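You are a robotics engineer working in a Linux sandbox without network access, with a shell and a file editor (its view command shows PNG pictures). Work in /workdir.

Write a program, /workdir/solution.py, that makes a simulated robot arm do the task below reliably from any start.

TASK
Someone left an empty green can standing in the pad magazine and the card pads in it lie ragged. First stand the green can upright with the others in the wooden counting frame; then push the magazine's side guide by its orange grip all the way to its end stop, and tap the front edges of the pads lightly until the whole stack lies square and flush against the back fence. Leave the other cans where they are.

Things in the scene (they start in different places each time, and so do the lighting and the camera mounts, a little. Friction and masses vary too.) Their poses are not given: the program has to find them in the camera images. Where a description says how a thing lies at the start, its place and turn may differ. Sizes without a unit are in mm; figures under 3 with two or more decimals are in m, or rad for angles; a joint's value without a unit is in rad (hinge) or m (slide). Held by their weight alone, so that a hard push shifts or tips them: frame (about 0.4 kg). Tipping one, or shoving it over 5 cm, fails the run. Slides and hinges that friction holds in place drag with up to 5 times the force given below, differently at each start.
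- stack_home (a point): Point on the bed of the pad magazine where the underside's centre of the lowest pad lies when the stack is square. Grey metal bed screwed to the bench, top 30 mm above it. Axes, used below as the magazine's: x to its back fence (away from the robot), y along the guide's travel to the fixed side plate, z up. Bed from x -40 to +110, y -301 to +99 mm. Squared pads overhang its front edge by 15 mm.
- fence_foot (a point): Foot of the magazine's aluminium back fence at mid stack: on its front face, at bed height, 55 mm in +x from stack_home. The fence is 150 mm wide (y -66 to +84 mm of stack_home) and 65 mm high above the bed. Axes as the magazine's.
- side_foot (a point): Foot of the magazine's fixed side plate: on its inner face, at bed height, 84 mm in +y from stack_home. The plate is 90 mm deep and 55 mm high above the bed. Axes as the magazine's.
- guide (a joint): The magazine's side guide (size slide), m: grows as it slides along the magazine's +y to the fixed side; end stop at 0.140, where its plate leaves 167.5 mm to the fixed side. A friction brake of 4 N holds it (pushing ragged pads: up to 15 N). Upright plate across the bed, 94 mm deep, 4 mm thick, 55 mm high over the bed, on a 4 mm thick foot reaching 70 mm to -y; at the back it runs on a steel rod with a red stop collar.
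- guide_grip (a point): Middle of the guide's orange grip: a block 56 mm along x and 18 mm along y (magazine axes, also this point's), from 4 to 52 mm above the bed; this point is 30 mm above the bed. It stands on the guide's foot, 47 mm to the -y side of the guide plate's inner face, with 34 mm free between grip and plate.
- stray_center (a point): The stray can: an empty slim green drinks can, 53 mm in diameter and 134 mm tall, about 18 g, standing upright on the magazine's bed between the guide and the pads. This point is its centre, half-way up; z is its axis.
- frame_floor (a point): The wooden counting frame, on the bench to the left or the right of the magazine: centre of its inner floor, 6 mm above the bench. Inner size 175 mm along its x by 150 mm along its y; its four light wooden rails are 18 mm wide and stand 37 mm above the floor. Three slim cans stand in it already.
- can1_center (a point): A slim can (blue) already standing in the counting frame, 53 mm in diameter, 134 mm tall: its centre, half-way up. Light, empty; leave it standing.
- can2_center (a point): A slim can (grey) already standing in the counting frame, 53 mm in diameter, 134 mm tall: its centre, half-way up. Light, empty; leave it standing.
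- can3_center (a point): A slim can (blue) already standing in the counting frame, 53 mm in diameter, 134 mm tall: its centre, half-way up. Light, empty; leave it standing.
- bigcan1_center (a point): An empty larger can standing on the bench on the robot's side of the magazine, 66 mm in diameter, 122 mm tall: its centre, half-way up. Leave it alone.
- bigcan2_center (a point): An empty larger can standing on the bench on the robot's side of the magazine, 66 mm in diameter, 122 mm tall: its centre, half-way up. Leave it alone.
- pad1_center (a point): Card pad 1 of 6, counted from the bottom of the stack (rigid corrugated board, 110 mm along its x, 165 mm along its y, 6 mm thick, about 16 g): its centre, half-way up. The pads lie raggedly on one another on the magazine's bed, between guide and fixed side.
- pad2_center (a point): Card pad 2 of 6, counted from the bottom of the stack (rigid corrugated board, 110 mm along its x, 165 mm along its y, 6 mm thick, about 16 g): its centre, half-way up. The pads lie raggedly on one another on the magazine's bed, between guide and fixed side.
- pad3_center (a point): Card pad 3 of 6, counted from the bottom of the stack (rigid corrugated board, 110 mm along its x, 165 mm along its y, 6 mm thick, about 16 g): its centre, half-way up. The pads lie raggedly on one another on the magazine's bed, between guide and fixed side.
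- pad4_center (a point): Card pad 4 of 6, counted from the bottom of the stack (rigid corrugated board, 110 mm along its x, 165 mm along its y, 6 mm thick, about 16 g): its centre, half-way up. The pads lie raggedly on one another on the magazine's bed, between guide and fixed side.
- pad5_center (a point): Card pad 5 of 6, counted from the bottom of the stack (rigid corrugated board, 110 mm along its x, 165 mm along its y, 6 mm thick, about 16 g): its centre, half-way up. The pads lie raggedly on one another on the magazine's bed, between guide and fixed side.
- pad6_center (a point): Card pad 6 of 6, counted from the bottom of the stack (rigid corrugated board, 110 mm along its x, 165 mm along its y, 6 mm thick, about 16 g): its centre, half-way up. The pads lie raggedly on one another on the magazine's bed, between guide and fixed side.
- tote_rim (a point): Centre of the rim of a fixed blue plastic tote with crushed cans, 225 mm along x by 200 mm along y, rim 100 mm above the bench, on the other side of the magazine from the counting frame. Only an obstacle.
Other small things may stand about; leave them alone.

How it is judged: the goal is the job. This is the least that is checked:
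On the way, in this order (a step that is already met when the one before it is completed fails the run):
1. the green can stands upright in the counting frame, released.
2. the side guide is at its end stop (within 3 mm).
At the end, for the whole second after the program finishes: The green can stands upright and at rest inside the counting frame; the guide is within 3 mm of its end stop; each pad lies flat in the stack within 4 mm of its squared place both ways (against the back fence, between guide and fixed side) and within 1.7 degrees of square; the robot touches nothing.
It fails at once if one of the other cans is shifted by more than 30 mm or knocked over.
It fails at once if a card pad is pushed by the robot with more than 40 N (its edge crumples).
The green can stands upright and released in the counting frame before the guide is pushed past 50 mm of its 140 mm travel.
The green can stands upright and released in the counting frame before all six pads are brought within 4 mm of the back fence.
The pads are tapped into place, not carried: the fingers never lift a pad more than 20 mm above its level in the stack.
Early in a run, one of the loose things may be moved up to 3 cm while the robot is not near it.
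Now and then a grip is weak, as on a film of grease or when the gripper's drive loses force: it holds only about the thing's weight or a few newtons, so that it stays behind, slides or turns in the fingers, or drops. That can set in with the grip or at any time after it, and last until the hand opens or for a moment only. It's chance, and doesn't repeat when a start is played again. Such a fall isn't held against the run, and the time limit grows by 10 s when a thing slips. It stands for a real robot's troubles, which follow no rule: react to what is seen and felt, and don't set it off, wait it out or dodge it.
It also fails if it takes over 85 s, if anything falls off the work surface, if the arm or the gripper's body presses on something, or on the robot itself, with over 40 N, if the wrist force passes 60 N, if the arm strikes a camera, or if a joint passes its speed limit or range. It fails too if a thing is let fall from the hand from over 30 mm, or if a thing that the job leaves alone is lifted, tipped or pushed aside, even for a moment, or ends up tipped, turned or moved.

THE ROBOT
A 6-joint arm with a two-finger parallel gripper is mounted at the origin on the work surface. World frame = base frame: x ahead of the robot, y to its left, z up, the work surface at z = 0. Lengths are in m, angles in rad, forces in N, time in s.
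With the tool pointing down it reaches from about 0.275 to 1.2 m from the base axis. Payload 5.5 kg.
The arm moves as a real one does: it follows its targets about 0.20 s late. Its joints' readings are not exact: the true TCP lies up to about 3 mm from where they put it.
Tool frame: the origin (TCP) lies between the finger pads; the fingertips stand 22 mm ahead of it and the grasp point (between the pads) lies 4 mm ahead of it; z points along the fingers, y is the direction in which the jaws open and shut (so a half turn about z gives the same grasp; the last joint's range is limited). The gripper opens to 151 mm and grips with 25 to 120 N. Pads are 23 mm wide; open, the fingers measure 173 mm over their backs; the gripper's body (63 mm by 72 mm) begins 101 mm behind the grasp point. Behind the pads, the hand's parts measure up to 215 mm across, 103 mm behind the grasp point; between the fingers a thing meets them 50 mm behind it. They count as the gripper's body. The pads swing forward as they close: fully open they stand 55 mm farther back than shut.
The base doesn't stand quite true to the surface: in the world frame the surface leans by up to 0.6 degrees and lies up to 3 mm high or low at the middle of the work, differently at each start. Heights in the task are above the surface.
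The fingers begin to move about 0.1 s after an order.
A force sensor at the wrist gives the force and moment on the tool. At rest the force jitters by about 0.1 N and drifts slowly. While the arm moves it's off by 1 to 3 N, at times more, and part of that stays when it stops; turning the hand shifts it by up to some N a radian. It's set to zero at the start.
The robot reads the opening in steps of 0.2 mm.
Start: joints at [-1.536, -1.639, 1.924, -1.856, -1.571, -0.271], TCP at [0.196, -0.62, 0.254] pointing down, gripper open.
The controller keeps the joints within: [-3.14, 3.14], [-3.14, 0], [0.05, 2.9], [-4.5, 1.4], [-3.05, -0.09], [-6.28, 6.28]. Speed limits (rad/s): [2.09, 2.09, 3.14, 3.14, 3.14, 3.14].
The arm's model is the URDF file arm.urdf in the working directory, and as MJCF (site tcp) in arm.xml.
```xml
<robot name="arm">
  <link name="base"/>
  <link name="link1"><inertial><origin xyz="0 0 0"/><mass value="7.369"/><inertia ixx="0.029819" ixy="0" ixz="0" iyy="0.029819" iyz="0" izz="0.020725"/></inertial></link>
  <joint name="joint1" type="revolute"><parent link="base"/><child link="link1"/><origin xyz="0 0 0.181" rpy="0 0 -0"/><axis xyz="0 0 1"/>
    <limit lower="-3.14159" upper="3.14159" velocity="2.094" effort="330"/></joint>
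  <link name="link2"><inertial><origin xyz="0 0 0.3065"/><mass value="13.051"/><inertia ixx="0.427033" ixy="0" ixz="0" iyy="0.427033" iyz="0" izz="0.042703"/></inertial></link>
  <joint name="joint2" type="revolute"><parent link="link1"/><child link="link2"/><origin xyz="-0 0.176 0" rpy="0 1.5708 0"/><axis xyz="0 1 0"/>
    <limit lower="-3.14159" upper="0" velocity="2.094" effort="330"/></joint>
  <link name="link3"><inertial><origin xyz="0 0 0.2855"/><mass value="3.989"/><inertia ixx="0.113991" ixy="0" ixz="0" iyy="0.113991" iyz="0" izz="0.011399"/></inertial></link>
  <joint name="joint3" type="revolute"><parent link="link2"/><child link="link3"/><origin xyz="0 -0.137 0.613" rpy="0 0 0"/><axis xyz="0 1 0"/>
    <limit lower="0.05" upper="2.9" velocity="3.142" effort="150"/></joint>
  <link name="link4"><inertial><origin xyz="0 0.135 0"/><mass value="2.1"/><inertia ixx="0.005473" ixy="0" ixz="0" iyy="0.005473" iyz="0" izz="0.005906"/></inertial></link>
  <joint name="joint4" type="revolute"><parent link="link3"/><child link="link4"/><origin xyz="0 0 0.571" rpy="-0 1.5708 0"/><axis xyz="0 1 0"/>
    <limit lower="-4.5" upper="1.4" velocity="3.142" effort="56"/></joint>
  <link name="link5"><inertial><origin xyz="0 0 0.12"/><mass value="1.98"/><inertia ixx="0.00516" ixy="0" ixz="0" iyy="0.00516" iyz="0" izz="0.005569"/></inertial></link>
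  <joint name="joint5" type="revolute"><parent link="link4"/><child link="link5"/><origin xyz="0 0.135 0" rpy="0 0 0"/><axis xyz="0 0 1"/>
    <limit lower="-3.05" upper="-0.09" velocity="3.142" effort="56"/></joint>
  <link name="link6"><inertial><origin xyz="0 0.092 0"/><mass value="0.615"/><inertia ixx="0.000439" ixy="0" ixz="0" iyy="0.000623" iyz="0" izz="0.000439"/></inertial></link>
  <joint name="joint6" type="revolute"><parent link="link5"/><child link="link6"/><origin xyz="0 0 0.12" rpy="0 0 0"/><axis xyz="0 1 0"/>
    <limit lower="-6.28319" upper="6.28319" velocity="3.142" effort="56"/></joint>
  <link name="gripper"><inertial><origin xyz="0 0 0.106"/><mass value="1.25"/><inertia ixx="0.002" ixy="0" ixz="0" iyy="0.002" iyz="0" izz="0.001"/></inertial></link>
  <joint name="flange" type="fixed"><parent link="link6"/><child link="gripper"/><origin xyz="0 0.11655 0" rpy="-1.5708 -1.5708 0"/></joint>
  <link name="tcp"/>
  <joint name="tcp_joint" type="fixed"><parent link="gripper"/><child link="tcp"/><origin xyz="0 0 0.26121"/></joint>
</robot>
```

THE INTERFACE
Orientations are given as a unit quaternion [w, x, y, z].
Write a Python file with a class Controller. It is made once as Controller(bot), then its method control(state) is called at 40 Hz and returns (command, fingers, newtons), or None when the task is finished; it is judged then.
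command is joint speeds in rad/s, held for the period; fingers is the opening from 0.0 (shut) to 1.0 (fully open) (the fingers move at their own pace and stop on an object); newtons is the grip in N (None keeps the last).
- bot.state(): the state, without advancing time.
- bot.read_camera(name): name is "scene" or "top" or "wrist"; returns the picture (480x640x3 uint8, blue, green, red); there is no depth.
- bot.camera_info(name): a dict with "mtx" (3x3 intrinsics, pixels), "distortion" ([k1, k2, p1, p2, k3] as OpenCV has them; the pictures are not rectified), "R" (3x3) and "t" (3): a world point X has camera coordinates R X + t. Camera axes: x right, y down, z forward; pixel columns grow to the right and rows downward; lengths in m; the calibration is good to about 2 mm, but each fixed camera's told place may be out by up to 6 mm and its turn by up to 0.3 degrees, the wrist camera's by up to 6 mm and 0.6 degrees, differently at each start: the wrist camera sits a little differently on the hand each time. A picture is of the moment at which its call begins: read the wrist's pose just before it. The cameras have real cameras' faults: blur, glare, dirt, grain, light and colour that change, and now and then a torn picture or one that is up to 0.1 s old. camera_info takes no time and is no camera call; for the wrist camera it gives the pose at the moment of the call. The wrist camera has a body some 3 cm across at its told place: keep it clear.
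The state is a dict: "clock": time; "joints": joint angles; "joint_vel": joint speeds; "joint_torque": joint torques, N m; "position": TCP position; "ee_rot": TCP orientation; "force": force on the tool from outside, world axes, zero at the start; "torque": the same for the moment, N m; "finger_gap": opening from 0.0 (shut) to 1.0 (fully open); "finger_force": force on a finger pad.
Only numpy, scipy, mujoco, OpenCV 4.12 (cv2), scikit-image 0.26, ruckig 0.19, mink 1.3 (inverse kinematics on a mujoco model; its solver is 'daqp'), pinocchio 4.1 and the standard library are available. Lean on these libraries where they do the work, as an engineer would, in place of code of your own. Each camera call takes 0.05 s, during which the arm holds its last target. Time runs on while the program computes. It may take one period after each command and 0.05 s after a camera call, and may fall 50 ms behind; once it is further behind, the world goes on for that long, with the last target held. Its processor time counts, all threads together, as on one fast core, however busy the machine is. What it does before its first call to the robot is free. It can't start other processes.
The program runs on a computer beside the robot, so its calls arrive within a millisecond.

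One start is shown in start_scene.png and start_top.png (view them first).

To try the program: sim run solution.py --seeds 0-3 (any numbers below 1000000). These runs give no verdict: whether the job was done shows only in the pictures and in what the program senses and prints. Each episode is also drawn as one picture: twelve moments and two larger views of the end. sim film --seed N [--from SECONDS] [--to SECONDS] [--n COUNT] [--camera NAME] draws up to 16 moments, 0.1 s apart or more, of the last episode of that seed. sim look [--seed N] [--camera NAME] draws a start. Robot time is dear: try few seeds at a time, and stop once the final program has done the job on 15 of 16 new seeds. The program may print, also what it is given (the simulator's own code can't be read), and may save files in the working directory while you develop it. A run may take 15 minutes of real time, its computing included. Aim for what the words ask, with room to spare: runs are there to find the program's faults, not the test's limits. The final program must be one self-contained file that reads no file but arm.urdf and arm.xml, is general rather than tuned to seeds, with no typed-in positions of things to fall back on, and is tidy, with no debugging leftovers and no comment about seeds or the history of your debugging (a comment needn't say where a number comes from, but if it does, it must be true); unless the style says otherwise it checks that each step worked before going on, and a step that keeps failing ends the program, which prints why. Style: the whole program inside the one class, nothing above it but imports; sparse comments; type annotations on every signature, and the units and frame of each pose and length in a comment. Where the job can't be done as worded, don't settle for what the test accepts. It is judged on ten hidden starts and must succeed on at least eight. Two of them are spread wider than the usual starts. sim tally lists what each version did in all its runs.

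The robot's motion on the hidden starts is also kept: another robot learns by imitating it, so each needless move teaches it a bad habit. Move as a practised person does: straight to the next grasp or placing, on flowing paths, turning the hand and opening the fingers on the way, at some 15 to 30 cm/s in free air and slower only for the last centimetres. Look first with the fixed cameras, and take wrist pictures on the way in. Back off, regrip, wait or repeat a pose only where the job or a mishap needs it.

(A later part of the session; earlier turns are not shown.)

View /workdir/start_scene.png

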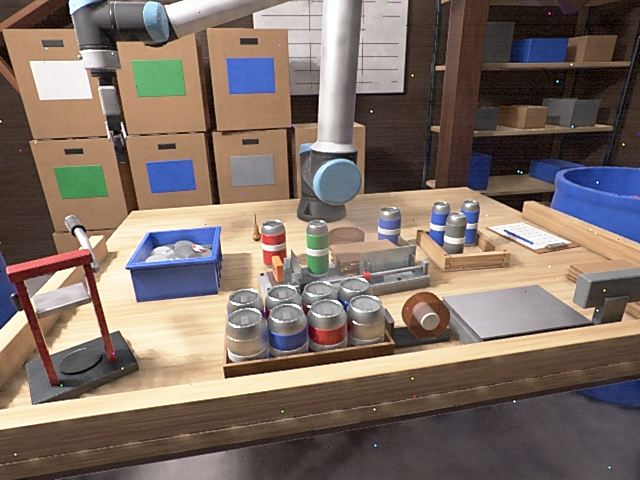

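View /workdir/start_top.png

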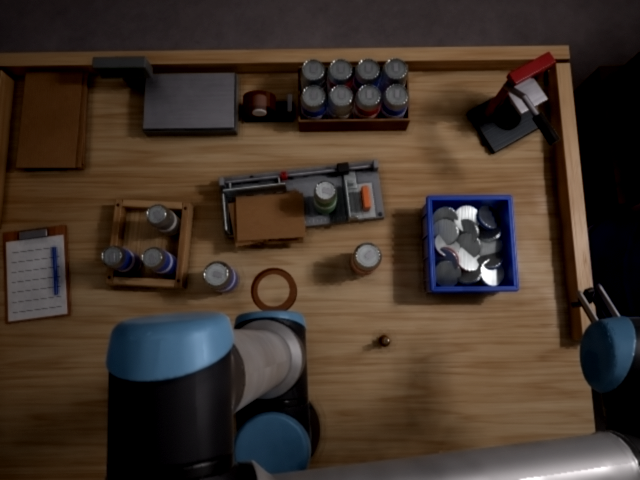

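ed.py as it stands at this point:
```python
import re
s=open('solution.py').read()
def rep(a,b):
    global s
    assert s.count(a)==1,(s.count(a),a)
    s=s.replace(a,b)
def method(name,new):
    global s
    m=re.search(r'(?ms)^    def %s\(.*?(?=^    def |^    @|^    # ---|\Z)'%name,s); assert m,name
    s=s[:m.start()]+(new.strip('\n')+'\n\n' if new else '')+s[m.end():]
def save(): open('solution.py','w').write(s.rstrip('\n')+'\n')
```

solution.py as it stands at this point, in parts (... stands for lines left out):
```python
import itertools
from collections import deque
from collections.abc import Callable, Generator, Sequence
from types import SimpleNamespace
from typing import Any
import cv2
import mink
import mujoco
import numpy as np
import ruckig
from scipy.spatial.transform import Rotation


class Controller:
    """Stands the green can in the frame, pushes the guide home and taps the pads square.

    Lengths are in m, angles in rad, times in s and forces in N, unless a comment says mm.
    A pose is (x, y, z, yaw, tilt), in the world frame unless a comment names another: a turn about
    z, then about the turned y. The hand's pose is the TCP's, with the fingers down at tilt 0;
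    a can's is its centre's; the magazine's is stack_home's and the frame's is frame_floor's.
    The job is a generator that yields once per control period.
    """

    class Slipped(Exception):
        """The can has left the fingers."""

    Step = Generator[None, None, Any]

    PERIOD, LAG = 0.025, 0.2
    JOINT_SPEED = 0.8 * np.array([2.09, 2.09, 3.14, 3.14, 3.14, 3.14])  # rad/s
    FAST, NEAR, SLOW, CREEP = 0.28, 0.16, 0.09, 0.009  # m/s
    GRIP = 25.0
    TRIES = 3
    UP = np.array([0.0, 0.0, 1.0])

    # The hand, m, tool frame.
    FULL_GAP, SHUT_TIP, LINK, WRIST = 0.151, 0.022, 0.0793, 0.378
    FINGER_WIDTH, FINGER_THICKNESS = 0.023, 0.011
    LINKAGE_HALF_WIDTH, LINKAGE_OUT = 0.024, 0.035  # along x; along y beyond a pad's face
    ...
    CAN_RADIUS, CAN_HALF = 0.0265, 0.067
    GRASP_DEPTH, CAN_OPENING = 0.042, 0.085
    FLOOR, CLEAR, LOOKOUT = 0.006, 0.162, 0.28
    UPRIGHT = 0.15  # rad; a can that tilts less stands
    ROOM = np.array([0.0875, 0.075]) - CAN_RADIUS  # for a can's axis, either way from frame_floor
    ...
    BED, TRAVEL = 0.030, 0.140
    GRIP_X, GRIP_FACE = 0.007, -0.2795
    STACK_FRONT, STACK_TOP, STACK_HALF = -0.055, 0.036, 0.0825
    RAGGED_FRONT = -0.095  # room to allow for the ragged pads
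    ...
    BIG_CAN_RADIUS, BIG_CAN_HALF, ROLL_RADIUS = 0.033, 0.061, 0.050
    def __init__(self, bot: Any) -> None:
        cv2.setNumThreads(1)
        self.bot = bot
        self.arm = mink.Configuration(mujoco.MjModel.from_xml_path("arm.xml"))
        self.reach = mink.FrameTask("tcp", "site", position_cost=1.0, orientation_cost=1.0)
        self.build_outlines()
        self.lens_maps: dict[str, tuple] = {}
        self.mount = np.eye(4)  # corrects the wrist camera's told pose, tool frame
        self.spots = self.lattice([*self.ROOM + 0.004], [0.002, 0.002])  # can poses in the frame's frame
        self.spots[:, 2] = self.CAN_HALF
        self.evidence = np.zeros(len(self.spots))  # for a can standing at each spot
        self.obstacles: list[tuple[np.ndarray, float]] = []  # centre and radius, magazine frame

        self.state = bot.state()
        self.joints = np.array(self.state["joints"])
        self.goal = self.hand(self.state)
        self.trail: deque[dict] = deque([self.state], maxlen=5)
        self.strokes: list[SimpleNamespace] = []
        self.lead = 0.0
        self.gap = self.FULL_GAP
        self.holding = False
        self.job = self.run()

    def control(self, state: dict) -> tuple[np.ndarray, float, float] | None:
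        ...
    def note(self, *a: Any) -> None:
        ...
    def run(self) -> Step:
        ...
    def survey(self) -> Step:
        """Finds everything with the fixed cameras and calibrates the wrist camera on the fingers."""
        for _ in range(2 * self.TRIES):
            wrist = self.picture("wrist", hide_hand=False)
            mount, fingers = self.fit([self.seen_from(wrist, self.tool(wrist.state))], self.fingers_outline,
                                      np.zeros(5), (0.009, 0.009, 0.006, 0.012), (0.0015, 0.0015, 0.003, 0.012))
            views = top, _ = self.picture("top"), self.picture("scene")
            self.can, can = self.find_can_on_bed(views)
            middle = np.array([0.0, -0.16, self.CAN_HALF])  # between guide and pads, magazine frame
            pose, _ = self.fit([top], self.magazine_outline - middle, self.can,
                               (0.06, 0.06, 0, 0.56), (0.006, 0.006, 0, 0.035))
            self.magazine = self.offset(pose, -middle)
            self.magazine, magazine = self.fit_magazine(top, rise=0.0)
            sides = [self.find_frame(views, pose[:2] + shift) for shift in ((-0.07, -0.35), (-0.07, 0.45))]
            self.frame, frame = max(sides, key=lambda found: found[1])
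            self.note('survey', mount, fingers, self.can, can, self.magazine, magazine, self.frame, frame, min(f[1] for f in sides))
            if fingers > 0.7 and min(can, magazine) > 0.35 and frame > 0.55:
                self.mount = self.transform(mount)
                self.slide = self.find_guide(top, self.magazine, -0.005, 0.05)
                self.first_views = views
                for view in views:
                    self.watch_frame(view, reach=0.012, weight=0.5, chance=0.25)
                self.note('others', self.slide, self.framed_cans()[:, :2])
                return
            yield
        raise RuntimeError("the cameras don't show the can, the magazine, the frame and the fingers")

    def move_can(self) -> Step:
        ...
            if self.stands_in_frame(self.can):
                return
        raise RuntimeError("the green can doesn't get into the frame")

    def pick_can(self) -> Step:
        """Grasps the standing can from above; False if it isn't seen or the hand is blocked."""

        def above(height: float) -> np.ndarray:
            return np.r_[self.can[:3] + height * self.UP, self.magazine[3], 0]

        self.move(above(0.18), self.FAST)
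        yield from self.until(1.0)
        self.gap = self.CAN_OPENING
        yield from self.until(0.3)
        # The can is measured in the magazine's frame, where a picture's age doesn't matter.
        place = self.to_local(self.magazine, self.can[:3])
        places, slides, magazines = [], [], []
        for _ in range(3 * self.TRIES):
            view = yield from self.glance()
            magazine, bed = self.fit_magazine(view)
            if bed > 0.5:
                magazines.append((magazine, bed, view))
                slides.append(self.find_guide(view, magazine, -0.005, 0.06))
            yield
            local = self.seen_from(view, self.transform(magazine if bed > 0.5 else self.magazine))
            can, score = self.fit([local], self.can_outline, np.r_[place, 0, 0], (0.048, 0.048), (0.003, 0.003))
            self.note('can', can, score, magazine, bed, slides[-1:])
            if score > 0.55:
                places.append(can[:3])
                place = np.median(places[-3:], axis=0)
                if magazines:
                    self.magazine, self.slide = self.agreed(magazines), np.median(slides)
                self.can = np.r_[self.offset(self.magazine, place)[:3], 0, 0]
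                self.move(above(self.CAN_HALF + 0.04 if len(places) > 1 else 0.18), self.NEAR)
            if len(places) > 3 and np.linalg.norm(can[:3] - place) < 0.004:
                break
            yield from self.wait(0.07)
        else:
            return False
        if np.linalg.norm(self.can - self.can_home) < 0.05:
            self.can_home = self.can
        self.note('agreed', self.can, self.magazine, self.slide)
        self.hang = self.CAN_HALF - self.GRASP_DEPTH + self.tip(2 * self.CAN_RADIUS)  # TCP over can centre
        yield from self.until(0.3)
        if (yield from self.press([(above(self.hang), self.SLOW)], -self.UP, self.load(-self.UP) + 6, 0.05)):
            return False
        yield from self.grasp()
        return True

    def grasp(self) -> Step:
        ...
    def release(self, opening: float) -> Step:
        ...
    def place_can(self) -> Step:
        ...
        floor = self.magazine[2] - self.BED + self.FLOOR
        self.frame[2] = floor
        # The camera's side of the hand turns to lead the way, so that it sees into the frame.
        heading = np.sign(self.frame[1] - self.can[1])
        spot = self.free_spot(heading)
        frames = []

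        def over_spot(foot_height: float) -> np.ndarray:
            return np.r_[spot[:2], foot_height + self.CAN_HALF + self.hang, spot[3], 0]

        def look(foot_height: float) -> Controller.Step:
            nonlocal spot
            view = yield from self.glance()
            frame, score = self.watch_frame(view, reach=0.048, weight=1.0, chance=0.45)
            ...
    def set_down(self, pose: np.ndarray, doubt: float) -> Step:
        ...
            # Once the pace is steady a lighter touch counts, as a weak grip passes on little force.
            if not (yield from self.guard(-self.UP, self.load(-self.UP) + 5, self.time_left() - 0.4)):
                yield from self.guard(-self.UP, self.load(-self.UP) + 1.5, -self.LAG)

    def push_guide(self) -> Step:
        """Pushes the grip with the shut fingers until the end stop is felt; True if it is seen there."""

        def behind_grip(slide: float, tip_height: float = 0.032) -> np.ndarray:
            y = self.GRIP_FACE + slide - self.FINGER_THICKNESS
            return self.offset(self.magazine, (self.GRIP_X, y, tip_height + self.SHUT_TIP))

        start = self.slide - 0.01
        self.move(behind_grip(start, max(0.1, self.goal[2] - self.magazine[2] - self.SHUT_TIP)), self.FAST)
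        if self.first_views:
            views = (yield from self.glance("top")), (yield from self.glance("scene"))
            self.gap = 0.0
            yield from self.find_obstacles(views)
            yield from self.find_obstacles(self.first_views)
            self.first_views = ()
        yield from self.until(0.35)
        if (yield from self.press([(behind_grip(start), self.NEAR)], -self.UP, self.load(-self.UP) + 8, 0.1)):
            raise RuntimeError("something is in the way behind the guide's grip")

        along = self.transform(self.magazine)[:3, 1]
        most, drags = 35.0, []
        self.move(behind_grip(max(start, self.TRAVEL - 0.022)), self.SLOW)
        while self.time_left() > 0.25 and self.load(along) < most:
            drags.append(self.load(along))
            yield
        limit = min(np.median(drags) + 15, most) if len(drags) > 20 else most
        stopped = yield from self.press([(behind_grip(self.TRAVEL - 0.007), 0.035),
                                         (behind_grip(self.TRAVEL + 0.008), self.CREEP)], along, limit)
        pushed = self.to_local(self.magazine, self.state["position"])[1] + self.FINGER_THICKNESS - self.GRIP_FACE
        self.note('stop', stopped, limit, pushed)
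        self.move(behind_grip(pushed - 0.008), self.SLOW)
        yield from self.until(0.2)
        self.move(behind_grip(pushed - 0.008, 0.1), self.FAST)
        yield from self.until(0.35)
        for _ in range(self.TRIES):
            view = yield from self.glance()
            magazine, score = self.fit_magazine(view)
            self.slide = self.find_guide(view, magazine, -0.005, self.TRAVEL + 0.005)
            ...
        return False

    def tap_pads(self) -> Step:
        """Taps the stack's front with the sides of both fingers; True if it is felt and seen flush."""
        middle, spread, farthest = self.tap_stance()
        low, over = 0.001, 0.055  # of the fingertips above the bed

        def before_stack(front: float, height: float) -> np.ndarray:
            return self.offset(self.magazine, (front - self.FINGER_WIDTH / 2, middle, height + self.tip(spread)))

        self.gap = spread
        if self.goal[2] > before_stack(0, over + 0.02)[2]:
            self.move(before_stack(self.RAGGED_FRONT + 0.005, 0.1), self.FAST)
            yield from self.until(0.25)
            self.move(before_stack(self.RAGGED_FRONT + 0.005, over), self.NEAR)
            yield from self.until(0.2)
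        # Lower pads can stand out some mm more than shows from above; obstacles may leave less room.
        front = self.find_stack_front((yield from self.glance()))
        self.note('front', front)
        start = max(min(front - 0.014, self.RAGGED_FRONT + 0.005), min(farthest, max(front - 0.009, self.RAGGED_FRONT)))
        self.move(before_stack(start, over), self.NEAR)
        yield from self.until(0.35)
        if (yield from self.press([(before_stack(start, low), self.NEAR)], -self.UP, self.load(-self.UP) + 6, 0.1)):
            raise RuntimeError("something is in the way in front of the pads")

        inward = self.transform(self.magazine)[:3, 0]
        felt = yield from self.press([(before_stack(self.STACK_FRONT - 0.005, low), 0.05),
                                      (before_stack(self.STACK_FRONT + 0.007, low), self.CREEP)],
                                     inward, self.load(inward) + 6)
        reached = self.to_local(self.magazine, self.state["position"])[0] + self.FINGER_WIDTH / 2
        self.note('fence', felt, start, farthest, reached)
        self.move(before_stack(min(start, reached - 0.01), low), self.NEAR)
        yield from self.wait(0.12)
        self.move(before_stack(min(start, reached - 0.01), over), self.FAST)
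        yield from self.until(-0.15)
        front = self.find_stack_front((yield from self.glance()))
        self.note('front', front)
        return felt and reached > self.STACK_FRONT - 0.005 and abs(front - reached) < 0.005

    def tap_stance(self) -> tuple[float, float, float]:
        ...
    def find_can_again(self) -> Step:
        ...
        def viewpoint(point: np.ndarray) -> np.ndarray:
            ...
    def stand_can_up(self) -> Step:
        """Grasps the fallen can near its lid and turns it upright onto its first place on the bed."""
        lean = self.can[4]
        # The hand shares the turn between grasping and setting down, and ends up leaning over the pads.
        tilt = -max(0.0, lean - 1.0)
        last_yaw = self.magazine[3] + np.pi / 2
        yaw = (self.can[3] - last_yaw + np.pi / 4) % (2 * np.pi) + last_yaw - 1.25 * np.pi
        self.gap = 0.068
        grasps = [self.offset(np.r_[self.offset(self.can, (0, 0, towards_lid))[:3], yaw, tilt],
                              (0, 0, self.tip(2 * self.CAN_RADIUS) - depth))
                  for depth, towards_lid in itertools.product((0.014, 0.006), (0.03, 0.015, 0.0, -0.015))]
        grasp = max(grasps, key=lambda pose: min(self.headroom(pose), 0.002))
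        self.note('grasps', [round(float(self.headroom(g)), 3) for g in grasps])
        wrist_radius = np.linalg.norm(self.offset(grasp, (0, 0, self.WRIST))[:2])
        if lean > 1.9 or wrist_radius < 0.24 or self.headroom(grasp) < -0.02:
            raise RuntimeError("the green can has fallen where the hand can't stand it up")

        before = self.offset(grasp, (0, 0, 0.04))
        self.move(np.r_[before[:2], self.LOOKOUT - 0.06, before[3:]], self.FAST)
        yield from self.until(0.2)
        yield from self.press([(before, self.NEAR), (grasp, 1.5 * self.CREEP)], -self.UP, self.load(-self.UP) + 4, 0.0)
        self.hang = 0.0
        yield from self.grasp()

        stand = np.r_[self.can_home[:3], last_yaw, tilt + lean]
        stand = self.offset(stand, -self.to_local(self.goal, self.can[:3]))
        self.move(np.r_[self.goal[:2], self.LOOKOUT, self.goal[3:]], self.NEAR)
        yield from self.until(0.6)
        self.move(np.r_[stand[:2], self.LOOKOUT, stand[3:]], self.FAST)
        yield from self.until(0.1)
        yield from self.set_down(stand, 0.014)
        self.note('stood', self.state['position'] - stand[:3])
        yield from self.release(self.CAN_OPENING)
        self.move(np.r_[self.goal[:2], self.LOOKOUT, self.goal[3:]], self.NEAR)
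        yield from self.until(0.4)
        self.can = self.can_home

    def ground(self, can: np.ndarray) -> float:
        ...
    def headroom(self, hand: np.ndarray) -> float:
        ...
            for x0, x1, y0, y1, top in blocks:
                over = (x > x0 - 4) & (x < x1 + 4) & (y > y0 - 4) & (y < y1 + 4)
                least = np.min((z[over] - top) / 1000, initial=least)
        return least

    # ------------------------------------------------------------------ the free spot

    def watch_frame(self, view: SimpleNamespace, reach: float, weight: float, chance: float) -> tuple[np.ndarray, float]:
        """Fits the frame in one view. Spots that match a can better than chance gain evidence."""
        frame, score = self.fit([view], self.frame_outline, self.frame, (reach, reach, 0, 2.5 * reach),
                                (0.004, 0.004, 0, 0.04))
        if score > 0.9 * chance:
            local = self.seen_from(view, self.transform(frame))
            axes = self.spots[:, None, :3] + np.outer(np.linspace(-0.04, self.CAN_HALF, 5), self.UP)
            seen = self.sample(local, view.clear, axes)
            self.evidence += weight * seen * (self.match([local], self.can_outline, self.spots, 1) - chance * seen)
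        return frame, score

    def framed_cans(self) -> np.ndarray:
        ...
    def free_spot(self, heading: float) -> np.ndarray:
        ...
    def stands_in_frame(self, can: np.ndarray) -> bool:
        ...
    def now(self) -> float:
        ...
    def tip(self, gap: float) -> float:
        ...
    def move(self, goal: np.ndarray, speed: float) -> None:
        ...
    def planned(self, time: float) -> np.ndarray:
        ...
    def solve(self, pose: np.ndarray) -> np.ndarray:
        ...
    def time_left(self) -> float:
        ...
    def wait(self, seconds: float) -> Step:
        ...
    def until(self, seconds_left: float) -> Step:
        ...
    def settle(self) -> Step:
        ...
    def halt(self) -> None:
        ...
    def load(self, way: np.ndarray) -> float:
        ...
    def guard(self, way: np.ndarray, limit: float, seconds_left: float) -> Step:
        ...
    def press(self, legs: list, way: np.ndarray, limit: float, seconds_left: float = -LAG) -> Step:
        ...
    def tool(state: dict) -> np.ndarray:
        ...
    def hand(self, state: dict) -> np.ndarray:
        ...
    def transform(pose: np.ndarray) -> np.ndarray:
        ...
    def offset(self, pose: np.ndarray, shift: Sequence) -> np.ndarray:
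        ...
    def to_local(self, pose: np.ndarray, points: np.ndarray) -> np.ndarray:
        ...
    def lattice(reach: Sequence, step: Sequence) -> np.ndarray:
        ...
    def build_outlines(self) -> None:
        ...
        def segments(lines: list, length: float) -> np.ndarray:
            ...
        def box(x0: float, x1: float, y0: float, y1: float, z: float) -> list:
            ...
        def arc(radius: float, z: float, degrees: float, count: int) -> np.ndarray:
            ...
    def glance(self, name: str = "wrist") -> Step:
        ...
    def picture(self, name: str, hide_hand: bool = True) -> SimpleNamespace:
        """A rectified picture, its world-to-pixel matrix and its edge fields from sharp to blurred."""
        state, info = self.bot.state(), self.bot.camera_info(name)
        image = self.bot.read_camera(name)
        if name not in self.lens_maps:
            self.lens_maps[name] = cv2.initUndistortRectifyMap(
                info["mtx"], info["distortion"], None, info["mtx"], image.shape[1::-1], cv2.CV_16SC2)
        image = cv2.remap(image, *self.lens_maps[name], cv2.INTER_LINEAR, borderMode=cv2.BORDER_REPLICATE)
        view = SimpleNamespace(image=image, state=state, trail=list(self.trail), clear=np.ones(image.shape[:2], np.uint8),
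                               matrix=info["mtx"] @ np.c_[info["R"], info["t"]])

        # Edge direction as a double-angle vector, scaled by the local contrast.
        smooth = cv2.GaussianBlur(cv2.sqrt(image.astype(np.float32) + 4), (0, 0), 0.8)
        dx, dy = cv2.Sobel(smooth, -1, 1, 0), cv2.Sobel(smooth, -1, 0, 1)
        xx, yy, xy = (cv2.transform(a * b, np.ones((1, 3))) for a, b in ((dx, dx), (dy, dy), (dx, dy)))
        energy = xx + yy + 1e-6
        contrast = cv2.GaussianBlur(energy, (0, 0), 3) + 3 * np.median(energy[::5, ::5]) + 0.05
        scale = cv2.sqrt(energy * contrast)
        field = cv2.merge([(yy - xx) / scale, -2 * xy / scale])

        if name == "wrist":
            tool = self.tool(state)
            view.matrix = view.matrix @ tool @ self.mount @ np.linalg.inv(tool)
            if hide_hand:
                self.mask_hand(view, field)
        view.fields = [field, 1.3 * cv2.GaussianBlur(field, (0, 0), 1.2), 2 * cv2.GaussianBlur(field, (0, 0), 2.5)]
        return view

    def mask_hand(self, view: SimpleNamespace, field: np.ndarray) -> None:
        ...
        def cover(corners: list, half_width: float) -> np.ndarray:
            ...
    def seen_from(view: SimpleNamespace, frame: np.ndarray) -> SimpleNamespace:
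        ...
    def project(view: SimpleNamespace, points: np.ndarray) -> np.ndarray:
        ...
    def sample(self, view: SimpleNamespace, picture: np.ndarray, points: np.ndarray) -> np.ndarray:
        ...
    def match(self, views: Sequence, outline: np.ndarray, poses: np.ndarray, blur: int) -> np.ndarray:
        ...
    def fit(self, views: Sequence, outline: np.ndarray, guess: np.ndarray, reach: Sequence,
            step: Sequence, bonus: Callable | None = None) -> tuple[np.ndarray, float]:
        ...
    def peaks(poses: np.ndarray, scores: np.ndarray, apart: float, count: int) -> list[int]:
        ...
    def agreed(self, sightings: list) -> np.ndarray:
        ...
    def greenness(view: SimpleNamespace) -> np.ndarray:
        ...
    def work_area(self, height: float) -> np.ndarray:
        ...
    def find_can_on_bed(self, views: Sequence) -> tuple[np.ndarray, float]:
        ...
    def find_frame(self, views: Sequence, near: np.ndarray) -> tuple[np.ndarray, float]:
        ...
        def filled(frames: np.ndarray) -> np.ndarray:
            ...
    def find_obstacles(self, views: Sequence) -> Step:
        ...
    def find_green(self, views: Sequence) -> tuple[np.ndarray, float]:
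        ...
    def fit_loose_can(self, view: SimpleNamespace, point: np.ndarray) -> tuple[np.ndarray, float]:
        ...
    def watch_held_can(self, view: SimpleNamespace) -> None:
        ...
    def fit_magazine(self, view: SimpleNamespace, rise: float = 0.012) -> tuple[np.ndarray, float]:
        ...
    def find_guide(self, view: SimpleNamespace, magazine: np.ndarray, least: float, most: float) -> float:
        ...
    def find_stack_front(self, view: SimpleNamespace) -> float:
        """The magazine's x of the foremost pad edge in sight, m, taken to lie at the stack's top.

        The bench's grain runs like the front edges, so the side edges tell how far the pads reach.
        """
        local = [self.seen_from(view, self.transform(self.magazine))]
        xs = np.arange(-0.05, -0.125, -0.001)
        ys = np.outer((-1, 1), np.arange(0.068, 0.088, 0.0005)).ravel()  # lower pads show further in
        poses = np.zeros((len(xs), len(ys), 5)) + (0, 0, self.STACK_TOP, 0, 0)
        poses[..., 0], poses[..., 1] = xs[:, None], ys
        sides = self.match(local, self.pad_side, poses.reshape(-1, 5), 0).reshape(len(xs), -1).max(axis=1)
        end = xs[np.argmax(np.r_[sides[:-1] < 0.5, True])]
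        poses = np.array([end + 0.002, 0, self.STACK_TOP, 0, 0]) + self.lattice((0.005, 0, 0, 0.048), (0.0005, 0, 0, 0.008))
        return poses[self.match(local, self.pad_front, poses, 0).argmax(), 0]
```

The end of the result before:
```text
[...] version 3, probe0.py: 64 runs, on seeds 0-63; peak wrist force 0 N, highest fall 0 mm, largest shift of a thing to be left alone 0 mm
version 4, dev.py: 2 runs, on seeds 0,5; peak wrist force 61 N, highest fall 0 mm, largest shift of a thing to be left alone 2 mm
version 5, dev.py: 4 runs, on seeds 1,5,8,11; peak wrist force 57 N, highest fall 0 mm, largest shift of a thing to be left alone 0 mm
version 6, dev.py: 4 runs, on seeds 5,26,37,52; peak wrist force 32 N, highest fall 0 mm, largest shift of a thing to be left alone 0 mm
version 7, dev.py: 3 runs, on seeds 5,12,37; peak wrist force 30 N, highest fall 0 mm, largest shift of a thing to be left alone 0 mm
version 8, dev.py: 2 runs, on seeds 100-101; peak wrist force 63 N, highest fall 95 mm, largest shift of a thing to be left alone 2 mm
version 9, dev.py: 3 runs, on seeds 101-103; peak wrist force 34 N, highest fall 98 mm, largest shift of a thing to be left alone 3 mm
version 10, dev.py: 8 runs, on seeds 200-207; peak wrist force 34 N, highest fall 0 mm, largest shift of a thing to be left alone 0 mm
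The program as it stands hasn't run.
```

```bash
cd /workdir && cp solution.py solution_notes.py && cat > strip.py <<'E'
from ed import *
import ed,re
ed.method('note','')
ed.s=re.sub(r'(?m)^ *self\.note\(.*\n','',ed.s)
ed.s=re.sub(r'(?m)^ *self\.dbg = .*\n','',ed.s)
rep('''        self.obstacles: list[tuple[np.ndarray, float]] = []  # centre and radius, magazine frame
''','''        self.obstacles: list[tuple[np.ndarray, float]] = []  # centre and radius, m, magazine frame

        # Set from the pictures.
        self.magazine: np.ndarray  # world pose
        self.frame: np.ndarray  # world pose
        self.can: np.ndarray  # world pose of the green can where it was last seen
        self.can_home: np.ndarray  # world pose of the green can on the bed
        self.slide: float  # the guide's travel, m
        self.hang: float  # of the held can's centre below the TCP, m
        self.first_views: tuple[SimpleNamespace, ...]  # top and scene, from before the arm moves
''')
rep('''        self.joints = np.array(self.state["joints"])
        self.goal = self.hand(self.state)
        self.trail: deque[dict] = deque([self.state], maxlen=5)
        self.strokes: list[SimpleNamespace] = []
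        self.lead = 0.0
        self.gap = self.FULL_GAP
''','''        self.joints = np.array(self.state["joints"])  # targets, rad
        self.goal = self.hand(self.state)  # world pose at the end of all strokes
        self.trail: deque[dict] = deque([self.state], maxlen=5)
        self.strokes: list[SimpleNamespace] = []
        self.lead = 0.0  # s by which the target runs ahead
        self.gap = self.FULL_GAP  # ordered opening, m
''')
rep('''self.hang = self.CAN_HALF - self.GRASP_DEPTH + self.tip(2 * self.CAN_RADIUS)  # TCP over can centre''','''self.hang = self.CAN_HALF - self.GRASP_DEPTH + self.tip(2 * self.CAN_RADIUS)''')
rep('''        def above(height: float) -> np.ndarray:
''','''        def above(height: float) -> np.ndarray:  # world hand pose, `height` m over the can's centre
''')
rep('''        def over_spot(foot_height: float) -> np.ndarray:
''','''        def over_spot(foot_height: float) -> np.ndarray:  # world hand pose for the can's foot at this world z, m
''')
rep('''        def behind_grip(slide: float, tip_height: float = 0.032) -> np.ndarray:
''','''        def behind_grip(slide: float, tip_height: float = 0.032) -> np.ndarray:
            """World hand pose for a travel of the guide and a height of the fingertips over the bed, m."""
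''')
rep('''        def before_stack(front: float, height: float) -> np.ndarray:
''','''        def before_stack(front: float, height: float) -> np.ndarray:
            """World hand pose for the x of the fingers' front and the z of their tips, m, magazine frame."""
''')
rep('''low, over = 0.001, 0.055  # of the fingertips above the bed''','''low, over = 0.001, 0.055  # of the fingertips above the bed, m''')
rep('''            magazine, score = self.fit_magazine(view)
            self.slide''','''            magazine, _ = self.fit_magazine(view)
            self.slide''')
rep('''        start = max(min(front - 0.014, self.RAGGED_FRONT + 0.005), min(farthest, max(front - 0.009, self.RAGGED_FRONT)))
''','''        roomy, tight = min(front - 0.014, self.RAGGED_FRONT + 0.005), max(front - 0.009, self.RAGGED_FRONT)
        start = max(roomy, min(farthest, tight))
''')
rep('Grasps the fallen can near its lid and turns it upright onto its first place on the bed.','Grasps the fallen can where the hand has room and turns it upright onto its first place on the bed.')
rep('''    def watch_frame(self, view: SimpleNamespace, reach: float, weight: float, chance: float) -> tuple[np.ndarray, float]:
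''','''    def watch_frame(self, view: SimpleNamespace, reach: float, weight: float,
                    chance: float) -> tuple[np.ndarray, float]:
''')
rep('''        view = SimpleNamespace(image=image, state=state, trail=list(self.trail), clear=np.ones(image.shape[:2], np.uint8),
                               matrix=info["mtx"] @ np.c_[info["R"], info["t"]])''','''        view = SimpleNamespace(image=image, state=state, trail=list(self.trail),
                               clear=np.ones(image.shape[:2], np.uint8),
                               matrix=info["mtx"] @ np.c_[info["R"], info["t"]])''')
rep('''        poses = np.array([end + 0.002, 0, self.STACK_TOP, 0, 0]) + self.lattice((0.005, 0, 0, 0.048), (0.0005, 0, 0, 0.008))
''','''        poses = self.lattice((0.005, 0, 0, 0.048), (0.0005, 0, 0, 0.008)) + (end + 0.002, 0, self.STACK_TOP, 0, 0)
''')
rep('''            sides = [self.find_frame(''','''            # The frame is looked for on both sides of the magazine; world shifts, m.
            sides = [self.find_frame(''')
rep('''middle = np.array([0.0, -0.16, self.CAN_HALF])  # between guide and pads, magazine frame''','''middle = np.array([0.0, -0.16, self.CAN_HALF])  # between guide and pads, m, magazine frame''')
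rep('''    PERIOD, LAG = 0.025, 0.2
''','''    PERIOD, LAG = 0.025, 0.2  # s
''')
rep('''    GRIP = 25.0
''','''    GRIP = 25.0  # N
''')
rep('''    A pose is (x, y, z, yaw, tilt), in the world frame unless a comment names another: a turn about
    z, then about the turned y.''','''    A pose is (x, y, z, yaw, tilt), in the world frame unless a comment names another: a turn about
    z, then about the turned y.''')
save()
E
python strip.py && awk 'length>120{print FILENAME": "FNR": "length}' solution.py; python - <<'P'
import ast
src=open('/workdir/solution.py').read(); t=ast.parse(src)
for f in ast.walk(t):
    if isinstance(f,ast.FunctionDef):
        if f.returns is None or any(a.annotation is None and a.arg!='self' for a in f.args.args): print('annot',f.name)
        st={n.id for n in ast.walk(f) if isinstance(n,ast.Name) and isinstance(n.ctx,ast.Store)}|{a.arg for a in f.args.args}
        ld={n.id for n in ast.walk(f) if isinstance(n,ast.Name) and isinstance(n.ctx,ast.Load)}
        u=st-ld-{'_','self'}
        if u: print('unused',f.name,u)
import re
c=[n for n in t.body if isinstance(n,ast.ClassDef)][0]
names=[n.name for n in c.body if isinstance(n,ast.FunctionDef)]+[x.id for n in c.body if isinstance(n,ast.Assign) for x in ast.walk(n.targets[0]) if isinstance(x,ast.Name)]
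for n in names:
    if len(re.findall(r'\b'+n+r'\b',src))<2: print('unref',n)
print([type(n).__name__ for n in t.body])
P
grep -n -i 'note\|dbg\|seed' solution.py
```

```text
unused look {'spot'}
unref __init__
['Import', 'ImportFrom', 'ImportFrom', 'ImportFrom', 'ImportFrom', 'Import', 'Import', 'Import', 'Import', 'Import', 'ImportFrom', 'ClassDef']
861:        """Notes a roll of tape or a big can near the stack's front, from the top and scene views."""
```

```bash
cd /workdir && sed -i 's/"""Notes a roll of tape/"""Records a roll of tape/' solution.py && sim run solution.py --seeds 300-303
```

```text
seed 300: ran (22.13 s, 0.21 s of it while the program computed)
  peaks (forces smoothed over 0.04 s; joint_speed as a share of its limit): {'wrist_N': 31.86, 'joint_speed': 0.28}
  printed:
    Done: the can is in the frame, the guide is at its stop and the stack is square.
seed 301: ran (21.45 s, 0.25 s of it while the program computed)
  peaks (forces smoothed over 0.04 s; joint_speed as a share of its limit): {'wrist_N': 32.54, 'joint_speed': 0.32}
  printed:
    Done: the can is in the frame, the guide is at its stop and the stack is square.
seed 302: ran (24.18 s, 0.21 s of it while the program computed)
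  peaks (forces smoothed over 0.04 s; joint_speed as a share of its limit): {'wrist_N': 29.57, 'joint_speed': 0.27}
  printed:
    Done: the can is in the frame, the guide is at its stop and the stack is square.
seed 303: ran (21.72 s, 0.25 s of it while the program computed)
  peaks (forces smoothed over 0.04 s; joint_speed as a share of its limit): {'wrist_N': 29.65, 'joint_speed': 0.29}
  printed:
    Done: the can is in the frame, the guide is at its stop and the stack is square.
seed 300 drawn, picture: /workdir/pics/film_96_300.png
seed 301 drawn, picture: /workdir/pics/film_96_301.png
seed 302 drawn, picture: /workdir/pics/film_96_302.png
seed 303 drawn, picture: /workdir/pics/film_96_303.png
4 run
```

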